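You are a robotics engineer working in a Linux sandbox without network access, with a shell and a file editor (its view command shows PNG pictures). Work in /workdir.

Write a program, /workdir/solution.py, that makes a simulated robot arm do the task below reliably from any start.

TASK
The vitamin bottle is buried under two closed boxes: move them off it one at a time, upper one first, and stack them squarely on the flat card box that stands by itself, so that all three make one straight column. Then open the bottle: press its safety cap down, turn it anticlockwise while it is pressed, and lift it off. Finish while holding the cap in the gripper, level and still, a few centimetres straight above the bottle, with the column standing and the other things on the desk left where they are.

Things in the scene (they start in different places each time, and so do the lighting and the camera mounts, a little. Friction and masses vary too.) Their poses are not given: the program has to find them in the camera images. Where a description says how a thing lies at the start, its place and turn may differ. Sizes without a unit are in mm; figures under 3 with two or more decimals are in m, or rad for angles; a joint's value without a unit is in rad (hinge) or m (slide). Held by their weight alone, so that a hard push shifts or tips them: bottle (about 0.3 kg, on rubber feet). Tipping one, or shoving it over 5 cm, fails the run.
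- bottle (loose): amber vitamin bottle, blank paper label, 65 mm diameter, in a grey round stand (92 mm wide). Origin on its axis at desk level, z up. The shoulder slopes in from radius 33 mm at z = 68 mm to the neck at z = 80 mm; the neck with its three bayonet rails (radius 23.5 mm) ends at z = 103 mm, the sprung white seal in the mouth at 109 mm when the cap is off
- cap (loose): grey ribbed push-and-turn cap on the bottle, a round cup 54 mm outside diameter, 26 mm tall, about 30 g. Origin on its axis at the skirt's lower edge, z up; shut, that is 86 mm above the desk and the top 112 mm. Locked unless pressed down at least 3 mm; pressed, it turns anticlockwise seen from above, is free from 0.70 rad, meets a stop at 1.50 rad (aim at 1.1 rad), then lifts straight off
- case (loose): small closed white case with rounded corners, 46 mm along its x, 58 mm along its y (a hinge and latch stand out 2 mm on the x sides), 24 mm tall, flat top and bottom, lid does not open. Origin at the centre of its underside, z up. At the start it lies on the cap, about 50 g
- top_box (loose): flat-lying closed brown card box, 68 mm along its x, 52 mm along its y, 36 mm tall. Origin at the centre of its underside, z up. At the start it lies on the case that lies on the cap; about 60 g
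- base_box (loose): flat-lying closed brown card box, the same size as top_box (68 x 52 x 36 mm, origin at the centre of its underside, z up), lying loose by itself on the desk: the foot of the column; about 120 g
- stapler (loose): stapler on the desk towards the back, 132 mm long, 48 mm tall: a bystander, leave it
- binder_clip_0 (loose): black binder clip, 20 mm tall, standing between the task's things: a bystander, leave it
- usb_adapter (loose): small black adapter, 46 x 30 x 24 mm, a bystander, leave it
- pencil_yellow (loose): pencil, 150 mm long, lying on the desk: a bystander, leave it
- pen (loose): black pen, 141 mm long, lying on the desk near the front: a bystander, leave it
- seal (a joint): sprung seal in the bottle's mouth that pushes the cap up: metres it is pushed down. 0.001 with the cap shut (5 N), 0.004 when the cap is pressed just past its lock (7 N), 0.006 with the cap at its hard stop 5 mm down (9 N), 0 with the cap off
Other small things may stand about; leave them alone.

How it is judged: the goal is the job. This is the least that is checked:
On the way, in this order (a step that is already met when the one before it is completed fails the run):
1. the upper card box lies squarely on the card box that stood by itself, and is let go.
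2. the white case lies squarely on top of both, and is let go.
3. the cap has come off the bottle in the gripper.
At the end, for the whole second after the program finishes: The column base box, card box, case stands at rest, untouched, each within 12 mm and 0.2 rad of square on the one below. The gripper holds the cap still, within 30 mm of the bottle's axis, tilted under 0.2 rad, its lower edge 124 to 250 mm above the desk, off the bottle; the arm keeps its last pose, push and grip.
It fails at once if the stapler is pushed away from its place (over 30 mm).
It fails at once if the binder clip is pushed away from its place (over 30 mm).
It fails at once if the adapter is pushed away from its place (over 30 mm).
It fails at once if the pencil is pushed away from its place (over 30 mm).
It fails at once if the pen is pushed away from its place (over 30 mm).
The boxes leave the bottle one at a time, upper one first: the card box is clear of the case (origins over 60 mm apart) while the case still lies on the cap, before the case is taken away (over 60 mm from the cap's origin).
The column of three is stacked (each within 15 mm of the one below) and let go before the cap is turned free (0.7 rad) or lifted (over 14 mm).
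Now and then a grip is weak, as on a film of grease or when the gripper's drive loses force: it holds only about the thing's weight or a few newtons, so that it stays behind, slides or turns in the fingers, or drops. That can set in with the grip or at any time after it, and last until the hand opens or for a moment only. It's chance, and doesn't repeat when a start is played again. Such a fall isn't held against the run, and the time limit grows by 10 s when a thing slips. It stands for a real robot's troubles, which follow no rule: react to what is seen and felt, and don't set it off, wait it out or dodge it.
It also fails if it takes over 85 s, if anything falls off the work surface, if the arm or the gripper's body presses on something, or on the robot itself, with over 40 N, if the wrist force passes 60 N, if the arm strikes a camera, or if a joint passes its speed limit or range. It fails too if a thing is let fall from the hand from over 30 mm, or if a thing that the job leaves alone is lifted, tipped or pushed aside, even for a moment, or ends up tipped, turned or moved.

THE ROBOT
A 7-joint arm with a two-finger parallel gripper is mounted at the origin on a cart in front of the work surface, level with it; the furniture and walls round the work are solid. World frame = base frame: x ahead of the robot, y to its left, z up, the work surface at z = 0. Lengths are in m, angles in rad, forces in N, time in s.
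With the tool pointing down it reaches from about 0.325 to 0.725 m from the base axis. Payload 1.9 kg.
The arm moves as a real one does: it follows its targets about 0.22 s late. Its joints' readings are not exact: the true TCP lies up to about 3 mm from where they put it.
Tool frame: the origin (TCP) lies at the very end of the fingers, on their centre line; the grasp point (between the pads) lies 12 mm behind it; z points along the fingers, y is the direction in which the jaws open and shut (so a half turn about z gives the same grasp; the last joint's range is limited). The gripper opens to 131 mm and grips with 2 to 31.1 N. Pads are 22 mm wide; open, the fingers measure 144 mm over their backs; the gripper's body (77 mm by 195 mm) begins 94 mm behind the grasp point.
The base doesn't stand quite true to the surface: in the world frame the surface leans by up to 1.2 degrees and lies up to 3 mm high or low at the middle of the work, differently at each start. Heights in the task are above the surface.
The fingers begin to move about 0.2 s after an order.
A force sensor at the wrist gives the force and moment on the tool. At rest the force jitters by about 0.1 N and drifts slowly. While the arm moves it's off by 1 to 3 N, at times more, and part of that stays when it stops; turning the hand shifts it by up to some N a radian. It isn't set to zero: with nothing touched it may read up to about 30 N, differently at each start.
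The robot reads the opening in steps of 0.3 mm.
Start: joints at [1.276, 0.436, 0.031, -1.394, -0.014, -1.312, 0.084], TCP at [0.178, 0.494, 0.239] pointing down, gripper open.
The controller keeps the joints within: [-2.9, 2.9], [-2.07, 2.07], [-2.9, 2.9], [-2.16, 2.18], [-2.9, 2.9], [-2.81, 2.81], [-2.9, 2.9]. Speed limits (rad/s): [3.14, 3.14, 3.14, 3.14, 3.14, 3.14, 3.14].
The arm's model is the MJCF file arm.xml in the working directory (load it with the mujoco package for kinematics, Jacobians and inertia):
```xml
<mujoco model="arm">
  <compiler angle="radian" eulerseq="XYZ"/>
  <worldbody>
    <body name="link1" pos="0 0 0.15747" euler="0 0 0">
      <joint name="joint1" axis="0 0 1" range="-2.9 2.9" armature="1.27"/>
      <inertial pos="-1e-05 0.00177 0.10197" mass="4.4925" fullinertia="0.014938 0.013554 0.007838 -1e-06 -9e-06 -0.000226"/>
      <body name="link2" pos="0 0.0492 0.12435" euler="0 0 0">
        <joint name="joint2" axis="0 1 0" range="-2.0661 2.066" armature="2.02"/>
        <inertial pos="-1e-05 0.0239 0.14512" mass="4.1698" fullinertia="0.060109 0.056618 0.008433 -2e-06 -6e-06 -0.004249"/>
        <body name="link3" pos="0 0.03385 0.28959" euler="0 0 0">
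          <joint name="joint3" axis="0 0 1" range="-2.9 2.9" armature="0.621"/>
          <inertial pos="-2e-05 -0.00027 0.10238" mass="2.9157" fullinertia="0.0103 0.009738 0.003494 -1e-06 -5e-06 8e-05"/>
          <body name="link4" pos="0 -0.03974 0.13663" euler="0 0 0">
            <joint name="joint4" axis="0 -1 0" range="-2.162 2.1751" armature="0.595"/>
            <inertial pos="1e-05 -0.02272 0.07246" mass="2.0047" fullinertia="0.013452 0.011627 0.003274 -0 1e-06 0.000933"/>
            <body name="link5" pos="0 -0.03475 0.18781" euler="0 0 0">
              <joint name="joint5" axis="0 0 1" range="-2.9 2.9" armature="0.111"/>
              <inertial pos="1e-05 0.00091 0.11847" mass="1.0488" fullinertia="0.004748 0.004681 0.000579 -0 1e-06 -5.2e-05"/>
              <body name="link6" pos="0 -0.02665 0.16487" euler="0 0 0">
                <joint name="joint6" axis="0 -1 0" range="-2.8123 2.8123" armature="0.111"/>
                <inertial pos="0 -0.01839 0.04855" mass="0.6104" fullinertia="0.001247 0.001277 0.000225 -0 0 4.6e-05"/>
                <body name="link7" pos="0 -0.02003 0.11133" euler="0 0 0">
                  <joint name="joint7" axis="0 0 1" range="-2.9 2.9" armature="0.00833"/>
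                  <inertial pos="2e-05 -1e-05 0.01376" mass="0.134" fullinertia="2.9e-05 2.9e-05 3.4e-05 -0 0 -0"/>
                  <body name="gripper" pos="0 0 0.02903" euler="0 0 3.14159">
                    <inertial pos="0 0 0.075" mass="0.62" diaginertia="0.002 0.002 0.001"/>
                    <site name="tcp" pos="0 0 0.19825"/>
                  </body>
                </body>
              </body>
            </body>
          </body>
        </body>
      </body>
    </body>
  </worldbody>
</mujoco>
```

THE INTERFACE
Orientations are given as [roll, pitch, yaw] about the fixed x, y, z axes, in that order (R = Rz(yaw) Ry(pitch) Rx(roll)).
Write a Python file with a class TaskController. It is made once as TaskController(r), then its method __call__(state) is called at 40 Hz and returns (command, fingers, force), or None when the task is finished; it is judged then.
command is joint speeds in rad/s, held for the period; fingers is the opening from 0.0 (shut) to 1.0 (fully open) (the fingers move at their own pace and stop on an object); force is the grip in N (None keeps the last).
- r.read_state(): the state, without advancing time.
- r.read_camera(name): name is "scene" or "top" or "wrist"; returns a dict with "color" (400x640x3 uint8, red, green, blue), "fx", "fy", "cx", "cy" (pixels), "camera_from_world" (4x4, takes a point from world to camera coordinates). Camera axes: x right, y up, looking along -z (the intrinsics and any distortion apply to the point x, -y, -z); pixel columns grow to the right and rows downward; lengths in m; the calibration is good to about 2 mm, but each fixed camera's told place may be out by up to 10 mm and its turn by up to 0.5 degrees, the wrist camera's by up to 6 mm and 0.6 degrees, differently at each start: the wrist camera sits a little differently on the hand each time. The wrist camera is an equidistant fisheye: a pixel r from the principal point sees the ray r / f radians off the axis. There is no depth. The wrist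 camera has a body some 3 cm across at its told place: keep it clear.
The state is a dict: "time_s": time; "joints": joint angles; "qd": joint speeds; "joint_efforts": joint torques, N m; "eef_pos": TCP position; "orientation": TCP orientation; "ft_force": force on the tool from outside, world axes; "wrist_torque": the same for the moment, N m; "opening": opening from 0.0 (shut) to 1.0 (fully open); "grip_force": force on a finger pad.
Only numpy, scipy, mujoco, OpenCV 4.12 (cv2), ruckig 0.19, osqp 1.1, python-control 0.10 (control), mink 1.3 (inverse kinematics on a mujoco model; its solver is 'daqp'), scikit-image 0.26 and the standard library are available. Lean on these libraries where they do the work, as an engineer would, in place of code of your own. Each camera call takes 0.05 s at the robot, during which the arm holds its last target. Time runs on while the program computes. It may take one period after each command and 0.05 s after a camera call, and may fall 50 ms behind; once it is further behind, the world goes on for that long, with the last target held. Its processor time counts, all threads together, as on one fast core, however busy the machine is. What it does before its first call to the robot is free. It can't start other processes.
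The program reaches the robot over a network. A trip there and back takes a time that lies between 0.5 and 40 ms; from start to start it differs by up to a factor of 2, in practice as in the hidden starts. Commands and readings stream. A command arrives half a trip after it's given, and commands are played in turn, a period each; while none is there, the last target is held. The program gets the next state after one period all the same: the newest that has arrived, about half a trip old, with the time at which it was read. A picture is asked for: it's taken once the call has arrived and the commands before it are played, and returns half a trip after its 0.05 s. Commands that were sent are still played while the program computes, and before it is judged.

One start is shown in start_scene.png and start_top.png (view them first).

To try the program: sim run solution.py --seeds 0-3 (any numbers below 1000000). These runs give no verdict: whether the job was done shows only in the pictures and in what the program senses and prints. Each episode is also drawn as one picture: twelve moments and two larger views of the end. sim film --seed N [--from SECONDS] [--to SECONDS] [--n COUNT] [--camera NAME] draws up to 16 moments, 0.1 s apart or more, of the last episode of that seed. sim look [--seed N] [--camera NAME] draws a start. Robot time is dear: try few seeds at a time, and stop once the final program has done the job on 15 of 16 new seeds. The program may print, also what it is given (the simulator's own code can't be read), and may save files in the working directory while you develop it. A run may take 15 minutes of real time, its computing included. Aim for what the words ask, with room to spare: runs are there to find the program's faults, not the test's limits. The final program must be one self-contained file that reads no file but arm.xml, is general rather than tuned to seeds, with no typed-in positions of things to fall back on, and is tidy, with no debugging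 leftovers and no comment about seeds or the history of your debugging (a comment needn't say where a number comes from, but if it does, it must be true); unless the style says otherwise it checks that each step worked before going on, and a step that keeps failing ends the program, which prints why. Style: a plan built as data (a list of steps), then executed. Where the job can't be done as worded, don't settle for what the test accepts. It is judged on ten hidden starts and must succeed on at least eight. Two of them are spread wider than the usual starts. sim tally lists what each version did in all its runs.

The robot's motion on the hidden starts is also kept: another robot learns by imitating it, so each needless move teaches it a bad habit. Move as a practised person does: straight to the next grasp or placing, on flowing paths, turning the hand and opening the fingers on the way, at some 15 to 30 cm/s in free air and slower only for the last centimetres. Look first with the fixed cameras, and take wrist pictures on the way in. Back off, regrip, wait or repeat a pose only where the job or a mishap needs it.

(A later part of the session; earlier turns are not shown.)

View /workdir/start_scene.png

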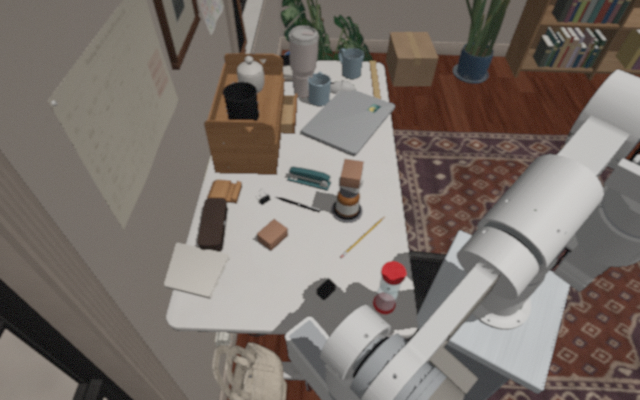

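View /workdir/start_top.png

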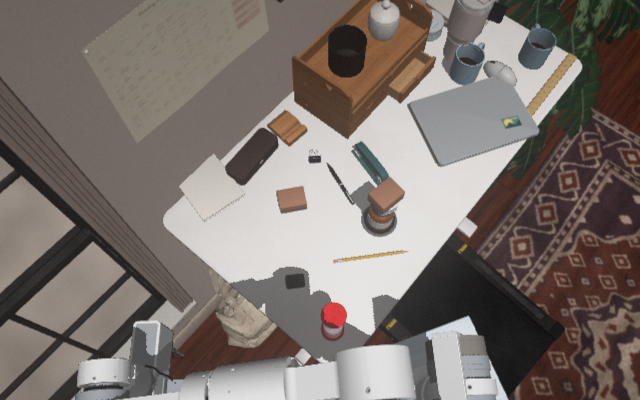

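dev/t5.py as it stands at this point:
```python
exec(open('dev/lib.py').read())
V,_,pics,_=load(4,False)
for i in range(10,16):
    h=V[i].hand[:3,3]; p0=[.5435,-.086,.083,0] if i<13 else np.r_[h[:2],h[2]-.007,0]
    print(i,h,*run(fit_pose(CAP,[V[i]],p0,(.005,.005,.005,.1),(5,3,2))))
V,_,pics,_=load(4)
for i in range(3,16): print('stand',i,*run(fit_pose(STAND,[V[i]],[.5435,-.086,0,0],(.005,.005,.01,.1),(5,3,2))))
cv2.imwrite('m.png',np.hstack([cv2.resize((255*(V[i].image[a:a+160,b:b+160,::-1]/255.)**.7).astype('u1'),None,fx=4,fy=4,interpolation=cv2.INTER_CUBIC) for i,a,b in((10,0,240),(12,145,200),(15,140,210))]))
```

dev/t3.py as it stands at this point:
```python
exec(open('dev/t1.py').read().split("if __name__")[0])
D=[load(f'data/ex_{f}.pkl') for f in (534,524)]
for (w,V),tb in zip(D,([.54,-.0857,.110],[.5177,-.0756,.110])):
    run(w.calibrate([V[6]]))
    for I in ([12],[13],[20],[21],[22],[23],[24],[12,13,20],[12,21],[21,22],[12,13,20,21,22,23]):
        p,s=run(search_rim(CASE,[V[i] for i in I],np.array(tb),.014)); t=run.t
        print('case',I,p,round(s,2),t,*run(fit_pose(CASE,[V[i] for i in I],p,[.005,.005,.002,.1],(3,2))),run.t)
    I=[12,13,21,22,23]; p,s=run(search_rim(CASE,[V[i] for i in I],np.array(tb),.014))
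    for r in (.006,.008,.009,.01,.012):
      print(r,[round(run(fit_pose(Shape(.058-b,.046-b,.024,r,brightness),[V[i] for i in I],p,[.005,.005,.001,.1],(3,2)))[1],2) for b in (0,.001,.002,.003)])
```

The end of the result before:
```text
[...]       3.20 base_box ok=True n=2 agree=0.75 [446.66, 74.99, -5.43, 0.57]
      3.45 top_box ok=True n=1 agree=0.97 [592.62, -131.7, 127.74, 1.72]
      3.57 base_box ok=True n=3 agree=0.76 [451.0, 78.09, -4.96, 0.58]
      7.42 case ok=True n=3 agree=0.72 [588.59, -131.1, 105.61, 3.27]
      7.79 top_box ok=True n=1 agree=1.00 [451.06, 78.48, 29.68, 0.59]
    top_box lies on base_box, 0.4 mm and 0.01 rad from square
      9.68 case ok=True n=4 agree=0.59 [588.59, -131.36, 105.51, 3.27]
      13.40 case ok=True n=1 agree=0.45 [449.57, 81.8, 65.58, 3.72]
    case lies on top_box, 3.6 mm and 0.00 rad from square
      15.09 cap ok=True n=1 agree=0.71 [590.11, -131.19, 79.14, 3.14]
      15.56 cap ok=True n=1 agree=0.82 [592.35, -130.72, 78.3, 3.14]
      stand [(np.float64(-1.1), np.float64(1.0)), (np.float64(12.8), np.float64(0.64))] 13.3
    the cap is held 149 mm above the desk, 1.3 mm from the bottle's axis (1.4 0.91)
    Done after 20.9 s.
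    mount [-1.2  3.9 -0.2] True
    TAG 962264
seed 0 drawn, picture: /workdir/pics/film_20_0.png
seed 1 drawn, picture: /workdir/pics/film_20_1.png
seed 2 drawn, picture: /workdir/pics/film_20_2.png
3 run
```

```bash
cd /workdir; python dev/show.py 0; cat > dev/t6.py <<'E'
exec(open('dev/lib.py').read())
for s in (0,1,2):
    V,M,pics,log=load(s)
    w=V[2].wrist
    for i in range(3,min(len(V),12)):
        w2=WristCamera(w.told); run(w2.calibrate([View(pics[i],w2,V[i].opening)])); e=np.linalg.inv(w.told)@w2.mount
        print(s,i,pics[i]['tag'],round(V[i].opening,3),w2.calibrated,e[:3,3]*1e3,cv2.Rodrigues(e[:3,:3])[0].ravel()*1e3, V[i].white, 'told-state',(V[i].hand[:3,3]-pics[i]['state']['eef_pos'])*1e3)
E
python dev/t6.py
```

View /workdir/m.png

```text
0 3 1.8 0.131 True [-2.1678  4.0476 -3.1775] [ 2.0183 -0.6328 -2.2397] [214. 212. 213.] told-state [ 2.0671 -4.2061  0.1124]
0 4 3.2 0.131 True [-2.1761  4.0257 -3.1582] [ 1.917  -0.9884 -2.2936] [183. 182. 183.] told-state [ 1.4477 -3.1944  0.0145]
0 5 7.5 0.075 True [-2.5482  3.2702 -4.6599] [ 2.001  -0.2588 -0.8402] [176. 175. 175.] told-state [0.0829 0.0459 0.1382]
0 6 8.7 0.086 True [-2.2868  3.9375 -2.5884] [ 1.9092 -1.2809 -1.4091] [177. 176. 177.] told-state [-1.1501 -4.4881  0.2737]
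0 7 9.2 0.086 True [-2.294   4.0318 -2.6017] [ 1.8688 -1.242  -1.621 ] [175. 174. 174.] told-state [-0.3514 -1.593   0.1569]
0 8 9.4 0.086 True [-2.2033  4.0293 -2.4978] [ 1.9223 -1.0758 -1.4597] [176. 176. 176.] told-state [-0.1612 -0.062   0.0182]
0 9 10.2 0.086 True [-2.2295  4.0462 -2.5053] [ 1.9599 -1.1975 -1.4895] [186. 185. 186.] told-state [0.0016 0.0405 0.1492]
0 10 12.4 0.086 True [-2.2104  4.0869 -2.5064] [ 1.8774 -1.1092 -1.4694] [184. 183. 184.] told-state [ 0.0917 -0.1803  0.1599]
0 11 13.6 0.131 True [-2.1499  3.9963 -3.2039] [ 1.9947 -0.7188 -2.0933] [195. 194. 194.] told-state [-0.4298  0.3149 -0.0458]
1 3 1.7 0.131 True [ 3.2539  3.0688 -2.5037] [ 1.4194 -2.2809 -0.5481] [232. 225. 219.] told-state [ 1.4236 -1.8718 -0.0268]
1 4 2.2 0.131 True [ 3.284   3.0655 -2.4869] [ 1.5325 -2.1878 -0.6974] [212. 201. 193.] told-state [ 0.4491 -0.5328 -0.0257]
1 5 5.1 0.052 False [ 3.4766  2.9393 -1.7509] [ 1.3668 -2.06   -0.1204] [205. 195. 187.] told-state [ 0.2561 -1.2828 -0.0011]
1 6 5.5 0.052 False [ 3.474   2.9492 -1.7486] [ 1.3842 -2.0381 -0.0922] [195. 185. 177.] told-state [ 0.2201 -1.0979 -1.0033]
1 7 5.8 0.052 False [ 3.4715  2.9136 -1.7251] [ 1.3561 -2.0589 -0.1414] [189. 179. 172.] told-state [ 0.0498 -0.6224 -1.7326]
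1 8 6.9 0.076 True [ 3.2789  2.7351 -2.998 ] [ 1.3667 -1.6185 -0.0806] [187. 177. 170.] told-state [-0.0558 -0.0343  0.0123]
1 9 8.4 0.086 True [ 3.4951  3.0355 -2.0621] [ 1.4616 -1.5039  0.054 ] [189. 179. 172.] told-state [-0.2642  1.1396 -0.3019]
1 10 12.0 0.082 True [ 3.2069  2.7023 -3.002 ] [ 1.3945 -2.3699 -0.1607] [191. 182. 174.] told-state [-0.085   0.026  -0.0566]
1 11 13.6 0.082 True [ 3.3548  2.9132 -2.1986] [ 1.3298 -2.5474 -0.4606] [193. 183. 176.] told-state [-0.4683  2.1674 -0.014 ]
2 3 2.0 0.131 True [-1.2123  3.9105 -0.231 ] [1.7068 1.107  1.8706] [206. 201. 198.] told-state [ 2.5849 -3.8613 -0.0185]
2 4 3.0 0.131 True [-1.1046  3.9429 -0.3116] [1.7181 1.3696 1.0753] [210. 205. 202.] told-state [ 2.6185 -3.8659 -0.0577]
2 5 3.5 0.131 True [-1.1325  3.9339 -0.3297] [1.6934 1.3927 1.1118] [217. 212. 209.] told-state [ 1.6114 -2.468  -0.171 ]
2 6 6.0 0.052 True [-0.9744  3.7118  0.491 ] [ 1.5303  0.9031 -0.1827] [198. 194. 191.] told-state [-2.492   3.794   0.0243]
2 7 6.4 0.052 True [-0.9103  3.6854  0.467 ] [ 1.5033  1.1258 -0.181 ] [185. 180. 178.] told-state [-2.2263  3.3943 -2.4778]
2 8 6.8 0.052 True [-0.9662  3.5991  0.4527] [ 1.4784  0.7882 -0.4665] [178. 174. 172.] told-state [-0.8819  0.9183 -3.0908]
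2 9 7.8 0.075 True [-1.3267  3.1173 -1.577 ] [ 1.4524  0.5055 -0.1766] [176. 172. 170.] told-state [ 0.0259  0.036  -0.0906]
2 10 9.7 0.086 True [-1.0074  4.0877  0.3151] [1.7423 0.8478 0.1311] [207. 202. 199.] told-state [ 1.1603 -1.8284 -0.6092]
2 11 13.4 0.081 True [-1.4069  3.5201 -1.7205] [ 1.5347  0.6515 -0.3774] [184. 180. 177.] told-state [-0.004   0.0419 -0.0563]
```

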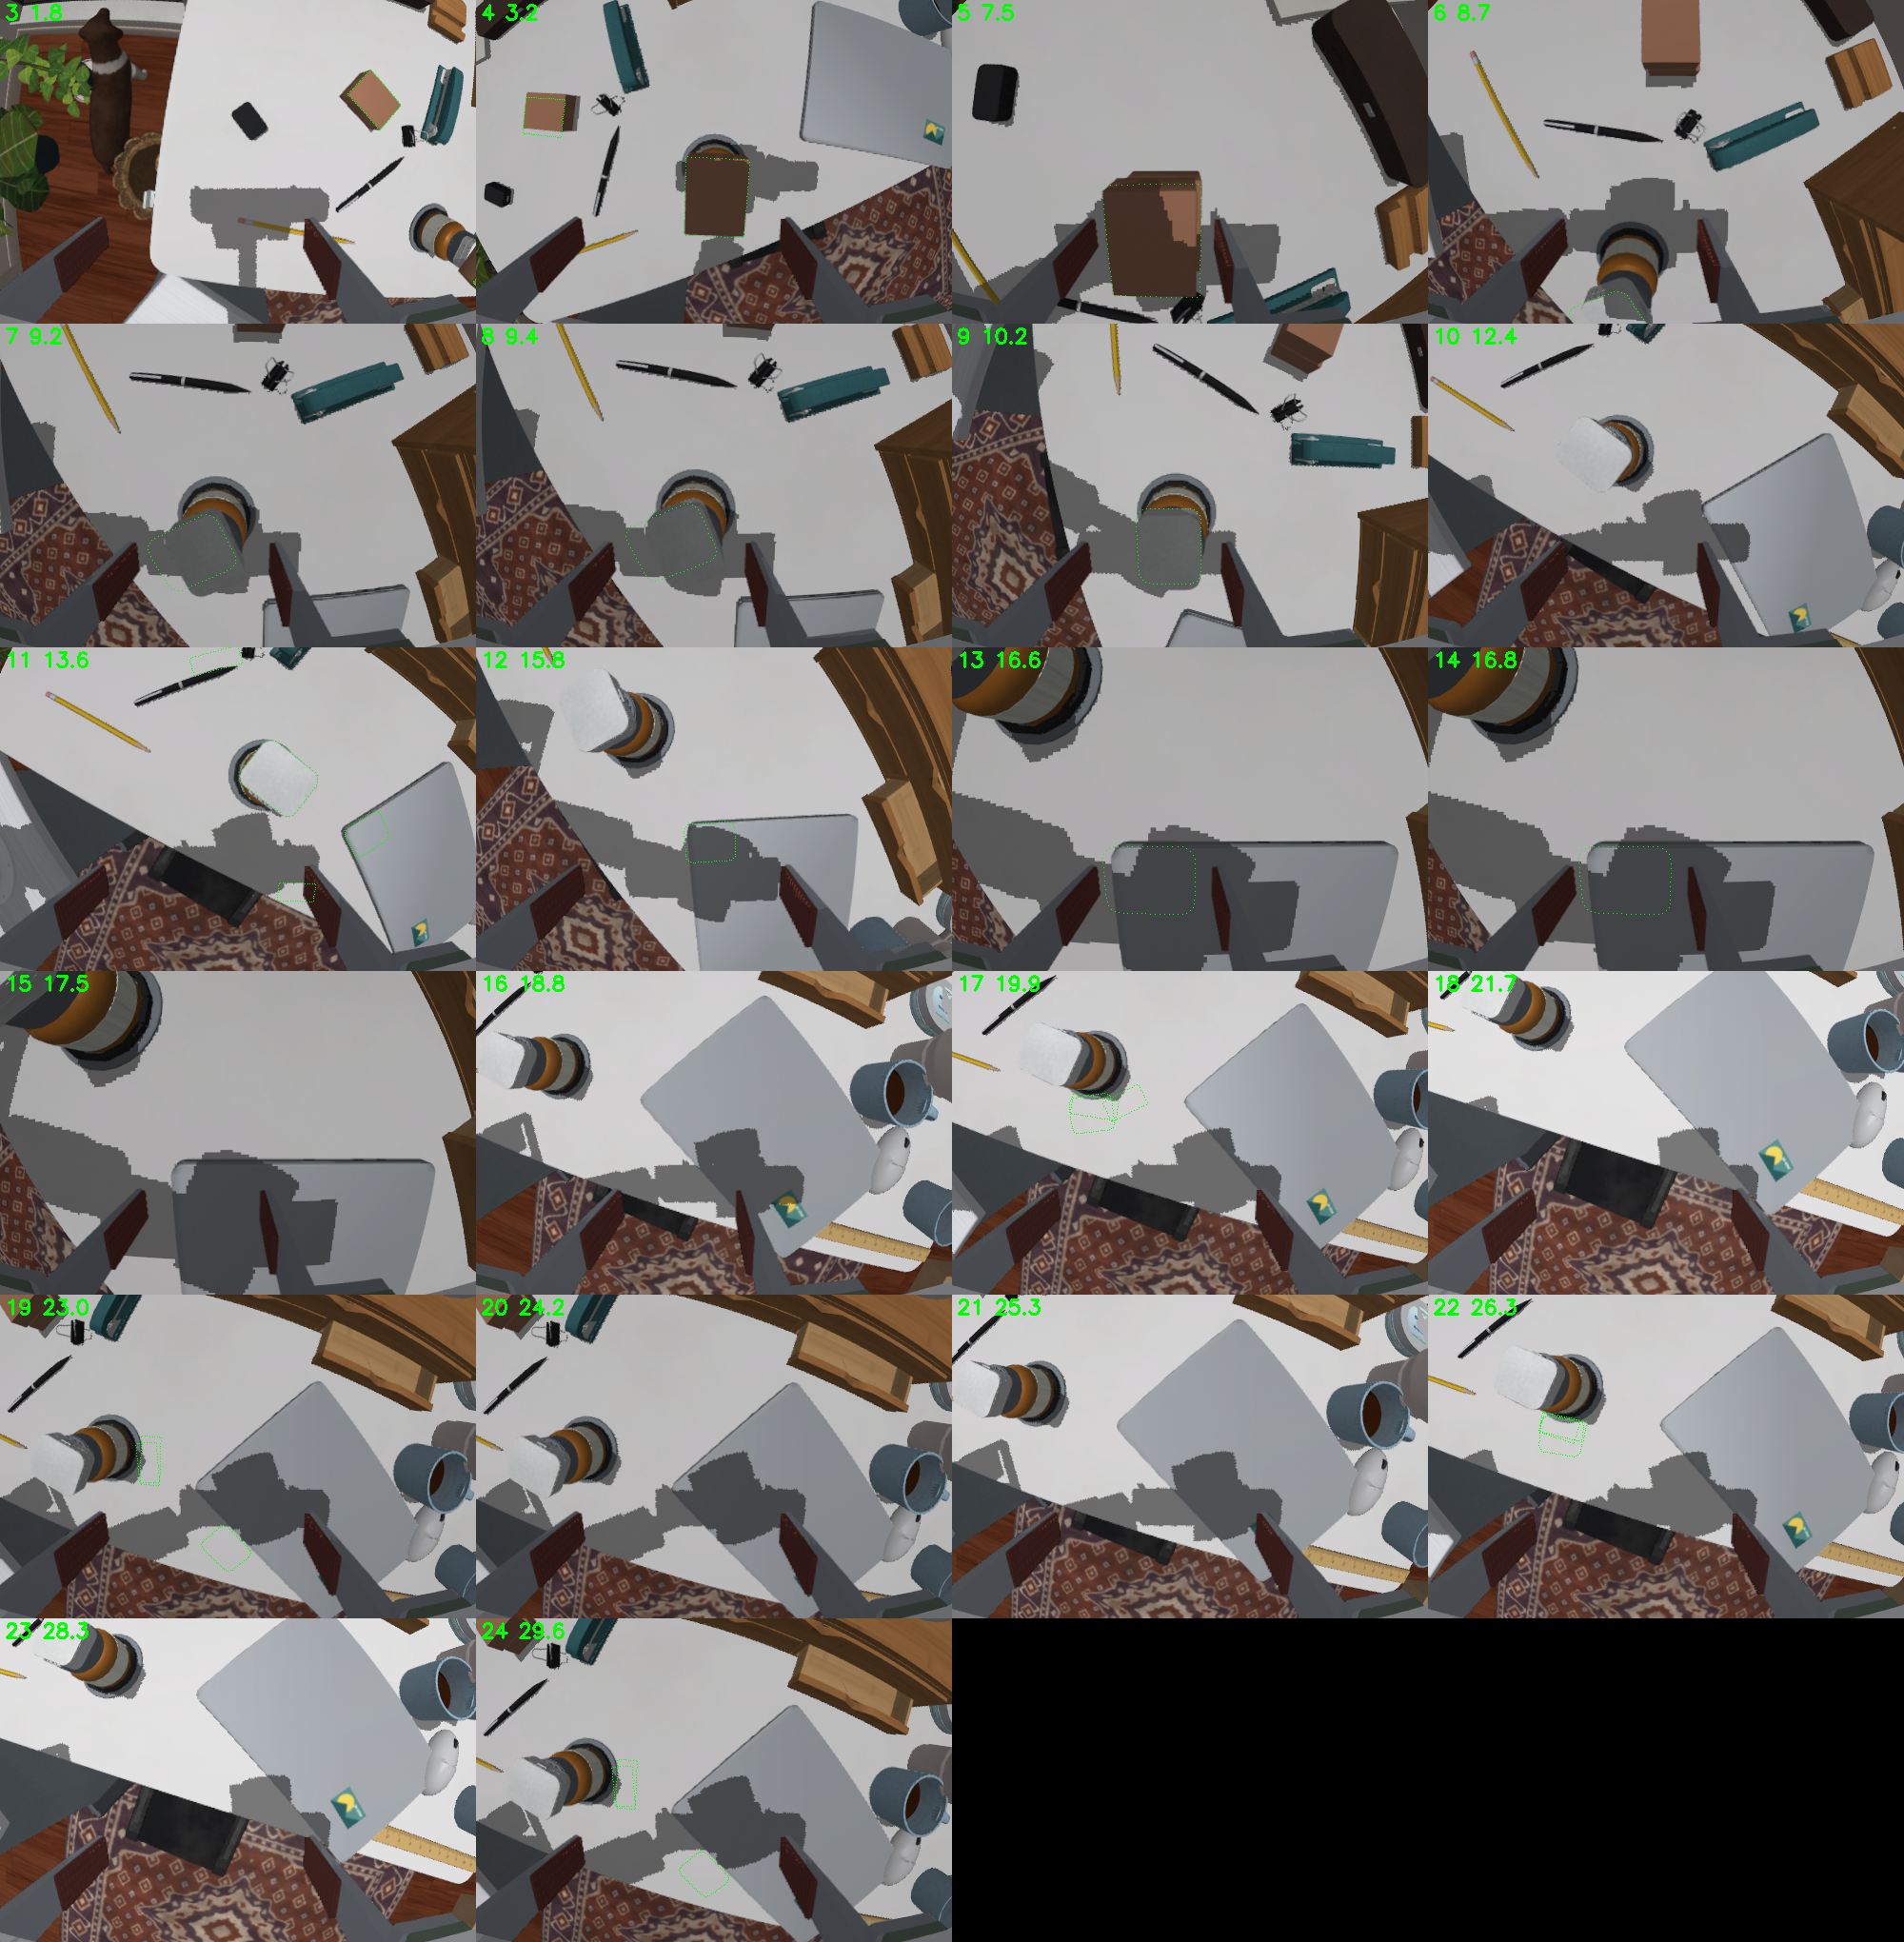

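```bash
cd /workdir; cat > dev/t7.py <<'E'
exec(open('dev/lib.py').read())
from scipy.optimize import least_squares
def twist(v,p,log):
    t=np.array([l['time_s'] for l in log]); t0=p['state']['time_s']; k=np.searchsorted(t,t0)
    a,b=log[max(k,0)],log[min(k+1,len(log)-1)]; dt=b['time_s']-a['time_s']+1e-9
    return np.r_[(b['eef_pos']-a['eef_pos'])/dt,nearest(b['orientation'][2]-a['orientation'][2],0)/dt],dt
for s in map(int,sys.argv[1:]):
    V,M,pics,log=load(s); w=V[2].wrist
    top=[m[-1] for m in M if m[1]=='top_box' and m[-1][2]>.1][-1]; st=np.r_[top[:2],top[2]-.136,0]
    print('seed',s)
    for i in range(3,min(len(V),14)):
        tw,dt=twist(V[i],pics[i],log)
        p,a=run(fit_pose(STAND,[V[i]],st,(.01,.01,.002,.1),(10,6,3,2)))
        print(i,'v',tw.round(2),'dt',round(dt,3),'yaw',round(pics[i]['state']['orientation'][2],2),'stand',(p[:3]*1e3).round(1),round(a,2),'rel',((V[i].pose[:3,3]-p[:3])*1e3).round())
E
python dev/t7.py 0 1 2 4
```

```text
seed 0
3 v [ 0.12 -0.25 -0.   -0.47] dt 0.092 yaw 0.69 stand [ 474.2 -145.2   -4.3] 0.52 rel [-86. 368. 414.]
4 v [ 0.07 -0.16 -0.01 -0.29] dt 0.1 yaw 0.11 stand [ 473.7 -146.3   -4.2] 0.41 rel [ 68.  12. 410.]
5 v [ 0.  0. -0. -0.] dt 0.092 yaw 1.52 stand [ 479.3 -143.1   -4.2] 0.0 rel [ 83. 315. 228.]
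6 v [-0.07 -0.27  0.01 -0.01] dt 0.092 yaw 1.52 stand [ 478.2 -143.8   -4.6] 0.49 rel [ 49. 160. 337.]
7 v [-0.02 -0.08 -0.01  0.1 ] dt 0.092 yaw 1.51 stand [ 479.3 -144.1   -4.6] 0.66 rel [ 28.  79. 337.]
8 v [-0.01 -0.   -0.01  0.53] dt 0.092 yaw 1.56 stand [ 479.4 -144.2   -4.6] 0.65 rel [ 21.  72. 335.]
9 v [-0.   -0.    0.    0.06] dt 0.092 yaw 1.92 stand [ 479.5 -144.8   -4.7] 0.65 rel [-12.  77. 334.]
10 v [ 0.   -0.01  0.   -0.11] dt 0.092 yaw 1.03 stand [ 477.6 -149.1   -4.2] 0.23 rel [ 57. -21. 378.]
11 v [-0.02  0.01 -0.01 -0.  ] dt 0.092 yaw 1.01 stand [ 480.  -144.4   -4.1] 0.64 rel [-27.  25. 380.]
12 v [ 0.11 -0.08 -0.22  0.37] dt 0.092 yaw 1.49 stand [ 481.5 -143.4   -4.4] 0.71 rel [ 87. -56. 347.]
13 v [ 0.02 -0.01 -0.01  0.05] dt 0.092 yaw 1.56 stand [ 482.5 -143.8   -4.5] 0.71 rel [101. -68. 192.]
seed 1
3 v [ 0.16 -0.22  0.    0.55] dt 0.092 yaw 1.83 stand [422.2 152.5  -4.2] 0.39 rel [-56. 179. 419.]
4 v [ 0.03 -0.05 -0.    0.14] dt 0.092 yaw 2.01 stand [415.4 171.6  -4.5] 0.62 rel [-11.  91. 418.]
5 v [ 0.03 -0.15 -0.   -1.66] dt 0.092 yaw 1.27 stand [416.3 171.4  -4.4] 0.61 rel [ 65. -13. 352.]
6 v [ 0.02 -0.14 -0.15 -1.48] dt 0.092 yaw 0.75 stand [417.  171.3  -4.5] 0.69 rel [ 94. -91. 341.]
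7 v [ 0.   -0.06 -0.2  -0.66] dt 0.092 yaw 0.34 stand [416.2 172.9  -4.7] 0.58 rel [ 105. -158.  280.]
8 v [-0. -0.  0. -0.] dt 0.092 yaw 0.2 stand [416.3 172.5  -4.8] 0.61 rel [ 105. -179.  229.]
9 v [-0.02  0.13 -0.05 -0.85] dt 0.083 yaw -0.78 stand [415.2 171.5  -4.7] 0.7 rel [ 38. -92. 336.]
10 v [-0.01 -0.   -0.01 -0.  ] dt 0.092 yaw -1.38 stand [417.2 173.7  -4.2] 0.57 rel [  19. -240.  254.]
11 v [-0.05  0.26  0.    0.02] dt 0.083 yaw -1.38 stand [416.3 171.9  -4.7] 0.52 rel [   6. -158.  313.]
12 v [-0.02  0.12 -0.01 -0.  ] dt 0.092 yaw -1.37 stand [415.3 171.7  -4.6] 0.68 rel [ -5. -95. 313.]
13 v [-0. -0.  0. -0.] dt 0.092 yaw -1.37 stand [415.2 171.2  -4.7] 0.66 rel [-12. -74. 261.]
seed 2
3 v [ 0.15 -0.23 -0.    0.18] dt 0.092 yaw 1.47 stand [ 609.8 -144.9   -7.6] 0.0 rel [-193.  396.  424.]
4 v [ 0.16 -0.23 -0.    0.19] dt 0.092 yaw 1.65 stand [ 592.8 -129.3   -8.6] 0.47 rel [-47. 178. 424.]
5 v [ 0.08 -0.13 -0.01  0.09] dt 0.092 yaw 1.72 stand [ 591.8 -135.8   -8.2] 0.38 rel [  7.  99. 421.]
6 v [-0.15  0.23 -0.   -1.21] dt 0.092 yaw 1.3 stand [ 589.1 -137.5   -8.2] 0.35 rel [ -9. 150. 356.]
7 v [-0.13  0.2  -0.17 -1.07] dt 0.092 yaw 0.91 stand [ 596.5 -150.9   -7.9] 0.39 rel [-44. 214. 337.]
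8 v [-0.04  0.05 -0.17 -0.3 ] dt 0.092 yaw 0.64 stand [ 589.1 -133.8   -8.6] 0.61 rel [-62. 228. 274.]
9 v [-0.01 -0.   -0.01 -0.  ] dt 0.092 yaw 0.58 stand [ 589.4 -134.5   -8.5] 0.7 rel [-68. 233. 231.]
10 v [ 0.06 -0.09 -0.05 -0.88] dt 0.092 yaw -1.25 stand [ 592.3 -128.7   -8.4] 0.62 rel [-16. -61. 336.]
11 v [-0.01 -0.   -0.01 -0.  ] dt 0.092 yaw -0.98 stand [ 592.6 -131.7   -8.3] 0.0 rel [-122.  139.  259.]
12 v [ 0.15 -0.23 -0.   -0.01] dt 0.092 yaw -0.99 stand [ 597.3 -135.5   -8.2] 0.31 rel [-55.  34. 314.]
13 v [ 0.07 -0.12 -0.   -0.01] dt 0.092 yaw -0.99 stand [ 592.6 -129.    -8.4] 0.67 rel [  4. -58. 313.]
seed 4
3 v [ 0.14 -0.24 -0.   -0.34] dt 0.092 yaw 0.71 stand [540.1 -88.6  -1.5] 0.53 rel [-76. 243. 401.]
4 v [ 0.14 -0.23 -0.   -0.33] dt 0.083 yaw 0.58 stand [540.6 -85.6  -1.7] 0.58 rel [-16. 135. 400.]
5 v [ 0.13 -0.19 -0.01 -0.24] dt 0.092 yaw 0.46 stand [540.3 -93.2  -1.5] 0.31 rel [ 40.  52. 399.]
6 v [-0. -0.  0. -0.] dt 0.092 yaw 0.95 stand [541.3 -88.7  -1.9] 0.62 rel [-61. 170. 234.]
7 v [ 0.15 -0.16  0.12 -0.01] dt 0.092 yaw 0.95 stand [540.9 -86.4  -1.9] 0.53 rel [-38. 145. 324.]
8 v [ 0.02 -0.    0.    1.05] dt 0.092 yaw 1.12 stand [542.8 -86.   -1.9] 0.65 rel [ 46.  53. 340.]
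9 v [-0.01 -0.   -0.   -0.01] dt 0.083 yaw -0.62 stand [540.6 -86.8  -2. ] 1.0 rel [-78.  70. 260.]
10 v [ 0.17 -0.18  0.01 -0.02] dt 0.092 yaw -0.62 stand [541.2 -86.   -1.9] 0.68 rel [-44.  35. 316.]
11 v [ 0.12 -0.13 -0.01 -0.01] dt 0.083 yaw -0.62 stand [542.  -85.4  -2. ] 0.67 rel [ 16. -32. 317.]
12 v [ 0. -0. -0. -0.] dt 0.092 yaw -0.62 stand [542.6 -86.5  -2.2] 0.66 rel [ 39. -59. 263.]
13 v [ 0.   -0.    0.    0.22] dt 0.083 yaw 0.44 stand [542.7 -86.8  -1.8] 1.0 rel [ 71.   7. 267.]
```

```bash
cd /workdir; cat > dev/t8.py <<'E'
exec(open('dev/t7.py').read().split("for s in map")[0])
for s in map(int,sys.argv[1:]):
    V,M,pics,log=load(s); w=V[2].wrist
    tops=[m for m in M if m[1]=='top_box']; placed=[m for m in tops if m[-1][2]<.1][0]; top=[m[-1] for m in tops if m[-1][2]>.1][-1]; base=[m[-1] for m in M if m[1]=='base_box'][-1]
    obs=[]; print('seed',s)
    for i in range(3,min(len(V),14)):
        tw,dt=twist(V[i],pics[i],log); v=V[i]
        for k,(p0,ok) in enumerate(((top,i<placed[0] and pics[i]['load'] is None),(base,i<placed[0]),(placed[-1],i>=placed[0]))):
            if not ok or v.sees(apply(upright(p0),BOX.outline[0]+(0,0,.036))).mean()<.7: continue
            p,sc=run(search_rim(BOX,[v],p0[:3],.02,.001,lambda x,y:0*x))
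            p,a=run(fit_pose(BOX,[v],p,(.01,.01,.01,.1),(8,5,3,2),k==2))
            print(i,k,'v',tw.round(2),(p[:3]*1e3).round(1),round(a,2),'rel',((v.pose[:3,3]-p[:3])*1e3).round())
            if a<.8: continue
            T=upright(p)
            for pts,n,cue in BOX.edges(apply(np.linalg.inv(T),v.pose[:3,3]),k==2):
                se=v.sees(apply(T,pts)); pts,n=pts[se],n[se]
                if len(pts):
                    f,uv,ac=v.match(np.linalg.inv(v.pose)@T,pts,n,n[:,[1,0,2]]*(-1,1,0),cue,2); obs.append((v,tw,k,p,pts[f],uv[f],ac[f]))
    pads=[]
    for i in range(3,min(len(V),14)):
        if pics[i]['load'] is None and abs(V[i].opening-.079)>.0045:
            P=pad_edges(V[i].opening); f,uv,ac=V[i].match(np.linalg.inv(w.mount),*P,pad_colour,2); pads.append((V[i],P[0][f],uv[f],ac[f]))
    P0={k:p for _,_,k,p,*_ in obs}
    def res(x,tau):
        m=w.mount@frame(x[:3],x[3:6]); out=[x[:6]/.01,x[7:]/.1]
        for v,tw,k,p,pts,uv,ac in obs:
            H=v.hand.copy(); H[:3,3]+=tw[:3]*x[6]*tau; H[:3,:3]=frame(0,[0,0,tw[3]*x[6]*tau])[:3,:3]@H[:3,:3]
            pp=P0[k]+x[7+4*k:11+4*k]; pp[3]=nearest(pp[3],p[3])
            out.append(np.einsum('ij,ij->i',v.pixels(apply(np.linalg.inv(H@m)@upright(pp),pts))-uv,ac))
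        for v,pts,uv,ac in pads: out.append(.5*np.einsum('ij,ij->i',v.pixels(apply(np.linalg.inv(m),pts))-uv,ac))
        return np.concatenate(out)
    for tau in (0,1):
        r=least_squares(res,np.zeros(19),args=(tau,),loss='soft_l1',f_scale=.4,x_scale=.001); print('tau',tau,(r.x[:7]*1e3).round(1),round(r.cost,1),[((P0[k]+r.x[7+4*k:11+4*k])[:3]*1e3).round(1) for k in P0])
E
python dev/t8.py 0 1 2 4
```

```text
seed 0
3 0 v [ 0.12 -0.25 -0.   -0.47] [ 475.1 -148.6  127.3] 1.0 rel [-87. 372. 282.]
3 1 v [ 0.12 -0.25 -0.   -0.47] [539.4  99.9  -6.3] 0.98 rel [-151.  123.  415.]
4 0 v [ 0.07 -0.16 -0.01 -0.29] [ 479.6 -143.3  130.1] 0.9 rel [ 63.   9. 276.]
4 1 v [ 0.07 -0.16 -0.01 -0.29] [544.4 103.5   0.2] 1.0 rel [  -2. -238.  406.]
5 2 v [ 0.  0. -0. -0.] [539.4 108.1  40.9] 0.68 rel [ 23.  64. 183.]
tau 0 [ -2.7  -0.8   0.9   9.  -13.3  11.5 -18.3] 44.0 [array([ 481.6, -143.8,  131.8]), array([543.9, 103.2,  -1.8])]
tau 1 [ -1.8   0.1   0.6  -0.4 -11.3  -0.4 -32.1] 23.4 [array([ 477.9, -139. ,  131.4]), array([539.6, 109.2,  -5.1])]
seed 1
3 0 v [ 0.16 -0.22  0.    0.55] [421.5 168.3 130.6] 0.77 rel [-55. 163. 284.]
4 0 v [ 0.03 -0.05 -0.    0.14] [422.1 170.2 131.5] 0.89 rel [-18.  92. 282.]
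4 1 v [ 0.03 -0.05 -0.    0.14] [448.4   5.3  -6. ] 1.0 rel [-44. 257. 420.]
8 2 v [-0. -0.  0. -0.] [449.3   6.8  33. ] 0.98 rel [ 71. -13. 191.]
9 2 v [-0.02  0.13 -0.05 -0.85] [447.2   7.5  30.7] 0.99 rel [  6.  72. 301.]
10 2 v [-0.01 -0.   -0.01 -0.  ] [451.   -0.1  31.1] 0.45 rel [-15. -66. 218.]
11 2 v [-0.05  0.26  0.    0.02] [448.1   8.2  32.2] 0.6 rel [-26.   6. 276.]
12 2 v [-0.02  0.12 -0.01 -0.  ] [447.3   7.6  31.4] 0.39 rel [-37.  69. 277.]
tau 0 [-0.3 -0.8  0.2  7.4 -0.3  6.6 47.8] 30.9 [array([421.6, 171.3, 131.5]), array([448.6,   6.1,  -9.1]), array([449.1,   7.2,  31.8])]
tau 1 [  0.    0.2  -0.1  -0.8   0.6   2.5 -11.1] 28.4 [array([421.7, 170.8, 131.7]), array([448.2,   4.6,  -7.4]), array([449.1,   6.9,  32.4])]
seed 2
3 1 v [ 0.15 -0.23 -0.    0.18] [446.9  74.2  -7.5] 0.97 rel [-30. 177. 424.]
4 0 v [ 0.16 -0.23 -0.    0.19] [ 591.6 -135.   124.9] 0.89 rel [-46. 184. 290.]
4 1 v [ 0.16 -0.23 -0.    0.19] [450.2  78.   -8.3] 0.92 rel [ 95. -29. 423.]
5 0 v [ 0.08 -0.13 -0.01  0.09] [ 592.6 -131.9  127.2] 0.96 rel [  6.  95. 286.]
5 1 v [ 0.08 -0.13 -0.01  0.09] [450.7  80.2  -8.7] 0.97 rel [ 148. -117.  422.]
6 1 v [-0.15  0.23 -0.   -1.21] [449.9  79.8  -7.6] 0.98 rel [130. -67. 355.]
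7 1 v [-0.13  0.2  -0.17 -1.07] [448.   78.1  -8.3] 0.99 rel [104. -15. 338.]
9 2 v [-0.01 -0.   -0.01 -0.  ] [451.   78.6  29.2] 1.0 rel [ 71.  19. 194.]
11 2 v [-0.01 -0.   -0.01 -0.  ] [459.8  62.9  37.8] 0.26 rel [ 11. -55. 213.]
tau 0 [ -1.8   0.7   0.3   2.2  -6.1  17.  474.6] 85.3 [array([448.9,  77.9,  -4.6]), array([ 592.9, -130.8,  127.4]), array([451.3,  79.1,  28.9])]
tau 1 [-1.   2.2 -0.3 -6.4 -0.5 19.7 -4.7] 64.8 [array([446.7,  76.2,  -6.5]), array([ 591.9, -131.3,  127.1]), array([451.5,  79.1,  29.1])]
seed 4
3 0 v [ 0.14 -0.24 -0.   -0.34] [538.4 -89.3 131.9] 1.0 rel [-74. 244. 267.]
3 1 v [ 0.14 -0.24 -0.   -0.34] [421.4  40.7  -0.8] 1.0 rel [ 43. 114. 400.]
4 0 v [ 0.14 -0.23 -0.   -0.33] [539.2 -87.1 132.9] 1.0 rel [-14. 137. 265.]
4 1 v [ 0.14 -0.23 -0.   -0.33] [422.5  40.9  -3.3] 0.95 rel [103.   9. 402.]
5 0 v [ 0.13 -0.19 -0.01 -0.24] [539.6 -85.8 133.2] 0.96 rel [ 40.  45. 264.]
5 1 v [ 0.13 -0.19 -0.01 -0.24] [423.5  42.2  -2.1] 0.99 rel [157. -83. 399.]
6 2 v [-0. -0.  0. -0.] [423.5  40.6  34.9] 0.99 rel [ 57.  40. 197.]
7 2 v [ 0.15 -0.16  0.12 -0.01] [423.5  41.5  34.7] 0.94 rel [ 79.  17. 288.]
8 2 v [ 0.02 -0.    0.    1.05] [424.9  42.6  35.2] 1.0 rel [164. -75. 303.]
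9 2 v [-0.01 -0.   -0.   -0.01] [429.2  37.3  33.8] 0.5 rel [ 34. -54. 224.]
10 2 v [ 0.17 -0.18  0.01 -0.02] [434.   34.1  36.8] 0.42 rel [ 63. -85. 278.]
tau 0 [-1.4  0.7  0.2 -1.4 -5.4 10.9 92.5] 73.4 [array([540.5, -85.3, 134.9]), array([422.9,  40.3,  -1.3]), array([423.6,  41. ,  35.1])]
tau 1 [-1.3  0.6  0.2 -0.8 -5.2 11.   1.1] 72.5 [array([540.6, -85.5, 134.9]), array([423.2,  40.1,  -1.3]), array([423.6,  41. ,  35.2])]
```

```bash
cd /workdir; cat > dev/t9.py <<'E'
exec(open('dev/lib.py').read())
rows=[]
for s,I in ((0,(6,7,8,9,10,11)),(1,(5,6,7,9,9,9)),(2,(6,7,8,10,10,10)),(4,(7,8,8,8,8,8))):
    V,M,pics,log=load(s); c=[m[-1] for m in M if m[1]=='top_box' and m[-1][2]>.1][-1]; a=[];b=[]
    for i in I:
        v=V[i]; g=plane_grid(c,c[2],.05,.001); P=g.reshape(-1,3); rgb=v.colours(v.project(P).reshape(101,101,2)); l=cv2.GaussianBlur(brightness(rgb).astype('f'),(0,0),.8); m=np.hypot(*np.gradient(l)); se=v.sees(P).reshape(101,101)
        a.append(rgb[...,::-1].clip(0,255)); b.append(np.repeat((255*se*m*m/(m*m+.006**2))[...,None],3,2))
    rows+=[np.hstack(a+b)]
r2=np.vstack(rows).astype('u1'); r2=np.vstack([r2[:,:606],r2[:,606:]])
cv2.imwrite('m.png',cv2.resize(r2,None,fx=2.4,fy=2.4))
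E
python dev/t9.py
```

View /workdir/m.png

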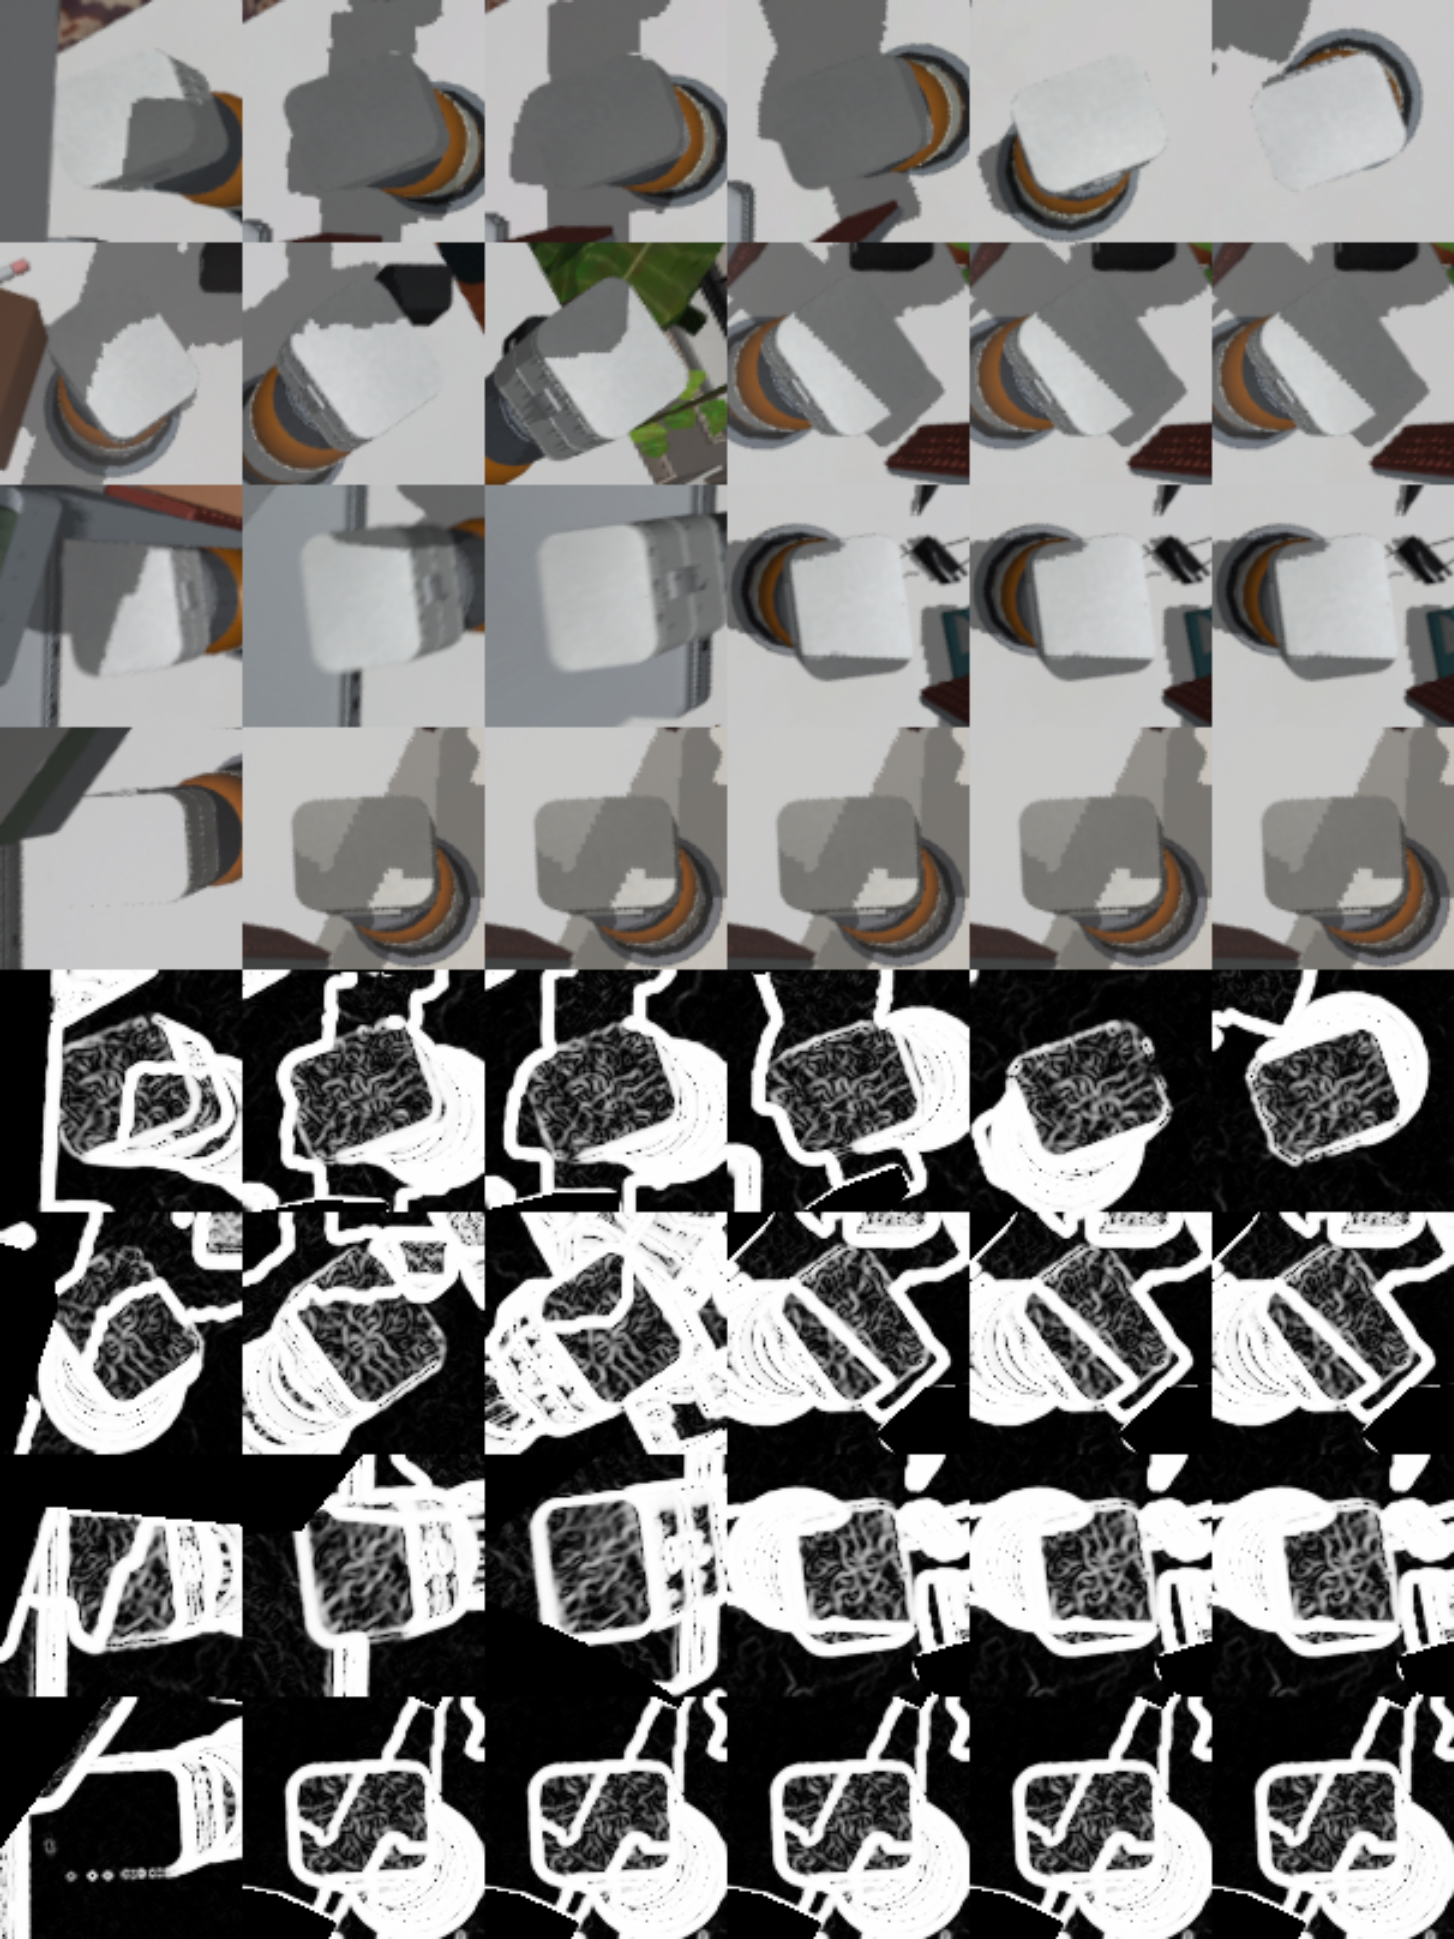

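```bash
cd /workdir; cat > dev/t10.py <<'E'
exec(open('dev/lib.py').read())
def prep(shape,v,centre,radius,cell):
    margin=np.hypot(shape.length,shape.width)/2+2*cell
    grid=plane_grid(centre,centre[2]+shape.height,radius+margin,cell); size=len(grid)
    rgb=v.colours(v.project(grid.reshape(-1,3)).reshape(size,size,2)); seen=v.sees(grid.reshape(-1,3)).reshape(size,size)
    return rgb,cv2.erode(seen.astype('u1'),np.ones((3,3)))>0,v.pose[:2,3]-centre[:2]
def prof(preps,sg=.5,s1=.05,s2=.012,inner=0,near=.4,pull=.06,blur=.8,fillw=.6,inset=.004,pre=.8):
    shape=CASE; cell=.001; radius=.014; size=len(preps[0][0]); maps=np.zeros((5,size,size),'f'); fill=np.ones((size,size),'f')
    for rgb,seen,_ in preps:
        gx,gy=np.gradient(cv2.GaussianBlur(brightness(rgb).astype('f'),(0,0),pre)); p=gx*gx+gy*gy
        maps[:2]-=sg*seen*np.array([gx,gy])/(np.sqrt(p)+s1); maps[2:4]+=seen*np.array([gx*gx-gy*gy,2*gx*gy])/(p+s2**2)/2; maps[4]+=seen*p/(p+.015**2)
        fill=np.minimum(fill,np.where(seen,white_colour(rgb),1))
    maps=np.array([cv2.GaussianBlur(m,(0,0),blur) for m in maps])/len(preps); span=29; inn=(slice((size-span)//2,(size+span)//2),)*2
    ax=np.arange(-14,15)/14; place=fillw*(cv2.GaussianBlur(fill.astype('f'),(0,0),9)[inn]-1)-pull*(ax[:,None]**2+ax**2)
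    W=np.lib.stride_tricks.sliding_window_view(maps,(span,span),axis=(1,2)); eyes=np.array([p[2] for p in preps]); out=[]
    for yaw in YAWS:
        pts,n=(apply(upright([0,0,0,yaw]),q)[:,:2] for q in shape.outline); i,j=np.rint(pts.T/cell).astype(int)+(size-span)//2; nx,ny=n.T.astype('f')
        sc=np.tensordot([nx,ny,nx*nx-ny*ny,2*nx*ny],W[:4,i,j],2)/len(pts)
        i,j=np.rint((pts-inset*n).T/cell).astype(int)+(size-span)//2
        sc+=place-inner*W[4,i,j].mean(0)-near*np.clip((eyes@n.T-.02)/.04,0,1).mean(); out.append(sc.max())
    return np.array(out)
YAWS=np.arange(0,PI,PI/48)
sets=[]
for s,I,y in ((0,(6,7,8,9,10,11),1.94),(1,(5,6,7,9),.61),(2,(6,7,8,10),.13),(4,(7,8),1.62)):
    V,M,pics,log=load(s); c=[m[-1] for m in M if m[1]=='top_box' and m[-1][2]>.1][-1][:3]-(0,0,.024)
    sets.append((s,y,[prep(CASE,V[i],c,.014,.001) for i in I]))
for f,c,y in ((534,[.54,-.0857,.110],1.635),(524,[.5177,-.0756,.110],2.085)):
    log,pics=pickle.load(open(f'data/ex_{f}.pkl','rb')); w=WristCamera(V[2].wrist.told)
    VV=[View(p,w,p['state']['opening']*STROKE,((-.038,-.028,-.025),(.038,.028,.02)) if 9<=i<=15 else None) for i,p in enumerate(pics)]; run(w.calibrate([VV[6]]))
    sets.append((f,y,[prep(CASE,VV[i],np.array(c),.014,.001) for i in (12,13,21,22,23,24)]))
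def ev(show=False,**k):
    one=[];two=[]
    for s,y,P in sets:
        good=np.abs(nearest(YAWS-y,0))<.15; bad=np.abs(nearest(YAWS-y,0))>.3
        def mg(p): r=prof(p,**k); return r[good].max()-r[bad].max(),r[good].max()
        a=[mg([p]) for p in P]; b=[mg(P[i:i+2]) for i in range(len(P)-1)]; one+=a; two+=b
        if show: print(s,np.round(a,2).T,np.round(b,2).T)
    one=np.array(one)[:,0];two=np.array(two)[:,0]; print(k,'single',np.sort(one)[:4].round(3),one.mean().round(3),'pairs',np.sort(two)[:3].round(3),two.mean().round(3))
if __name__=='__main__':
  ev()
  for k in (dict(inner=.3),dict(inner=.6),dict(inner=.6,s2=.007),dict(inner=.6,s2=.007,s1=.02),dict(inner=.6,s2=.007,sg=.25,s1=.02),dict(inner=.6,s2=.007,sg=0),dict(inner=.6,s2=.007,sg=.25,s1=.02,near=.2),dict(inner=.6,s2=.007,sg=.25,s1=.02,pull=.15),dict(inner=.6,s2=.007,sg=.25,s1=.02,inset=.003),dict(inner=.6,s2=.007,sg=.25,s1=.02,blur=.5),dict(inner=.6,s2=.007,sg=.25,s1=.02,pre=.5)): ev(**k)
E
OMP_NUM_THREADS=1 python dev/t10.py
```

```text
{} single [-0.108 -0.059  0.014  0.046] 0.102 pairs [0.014 0.055 0.076] 0.134
{'inner': 0.3} single [-0.1   -0.056 -0.016  0.027] 0.11 pairs [-0.005  0.057  0.09 ] 0.145
{'inner': 0.6} single [-0.138 -0.035 -0.008  0.001] 0.111 pairs [-0.023  0.059  0.07 ] 0.15
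{'inner': 0.6, 's2': 0.007} single [-0.121 -0.03  -0.001  0.025] 0.123 pairs [-0.007  0.059  0.069] 0.16
{'inner': 0.6, 's2': 0.007, 's1': 0.02} single [-0.146 -0.046 -0.04   0.01 ] 0.111 pairs [-0.032  0.058  0.07 ] 0.154
{'inner': 0.6, 's2': 0.007, 'sg': 0.25, 's1': 0.02} single [-0.11  -0.026  0.033  0.041] 0.128 pairs [0.009 0.049 0.061] 0.151
{'inner': 0.6, 's2': 0.007, 'sg': 0} single [-0.074 -0.009  0.024  0.037] 0.137 pairs [0.041 0.054 0.055] 0.146
{'inner': 0.6, 's2': 0.007, 'sg': 0.25, 's1': 0.02, 'near': 0.2} single [-0.11  -0.036  0.044  0.046] 0.13 pairs [0.008 0.049 0.076] 0.154
{'inner': 0.6, 's2': 0.007, 'sg': 0.25, 's1': 0.02, 'pull': 0.15} single [-0.073  0.     0.05   0.057] 0.15 pairs [0.039 0.071 0.084] 0.173
{'inner': 0.6, 's2': 0.007, 'sg': 0.25, 's1': 0.02, 'inset': 0.003} single [-0.118 -0.033 -0.026 -0.011] 0.094 pairs [-0.012  0.041  0.042] 0.11
{'inner': 0.6, 's2': 0.007, 'sg': 0.25, 's1': 0.02, 'blur': 0.5} single [-0.112 -0.025  0.049  0.05 ] 0.138 pairs [0.017 0.054 0.066] 0.163
{'inner': 0.6, 's2': 0.007, 'sg': 0.25, 's1': 0.02, 'pre': 0.5} single [-0.088 -0.019  0.033  0.045] 0.127 pairs [0.014 0.057 0.07 ] 0.154
```

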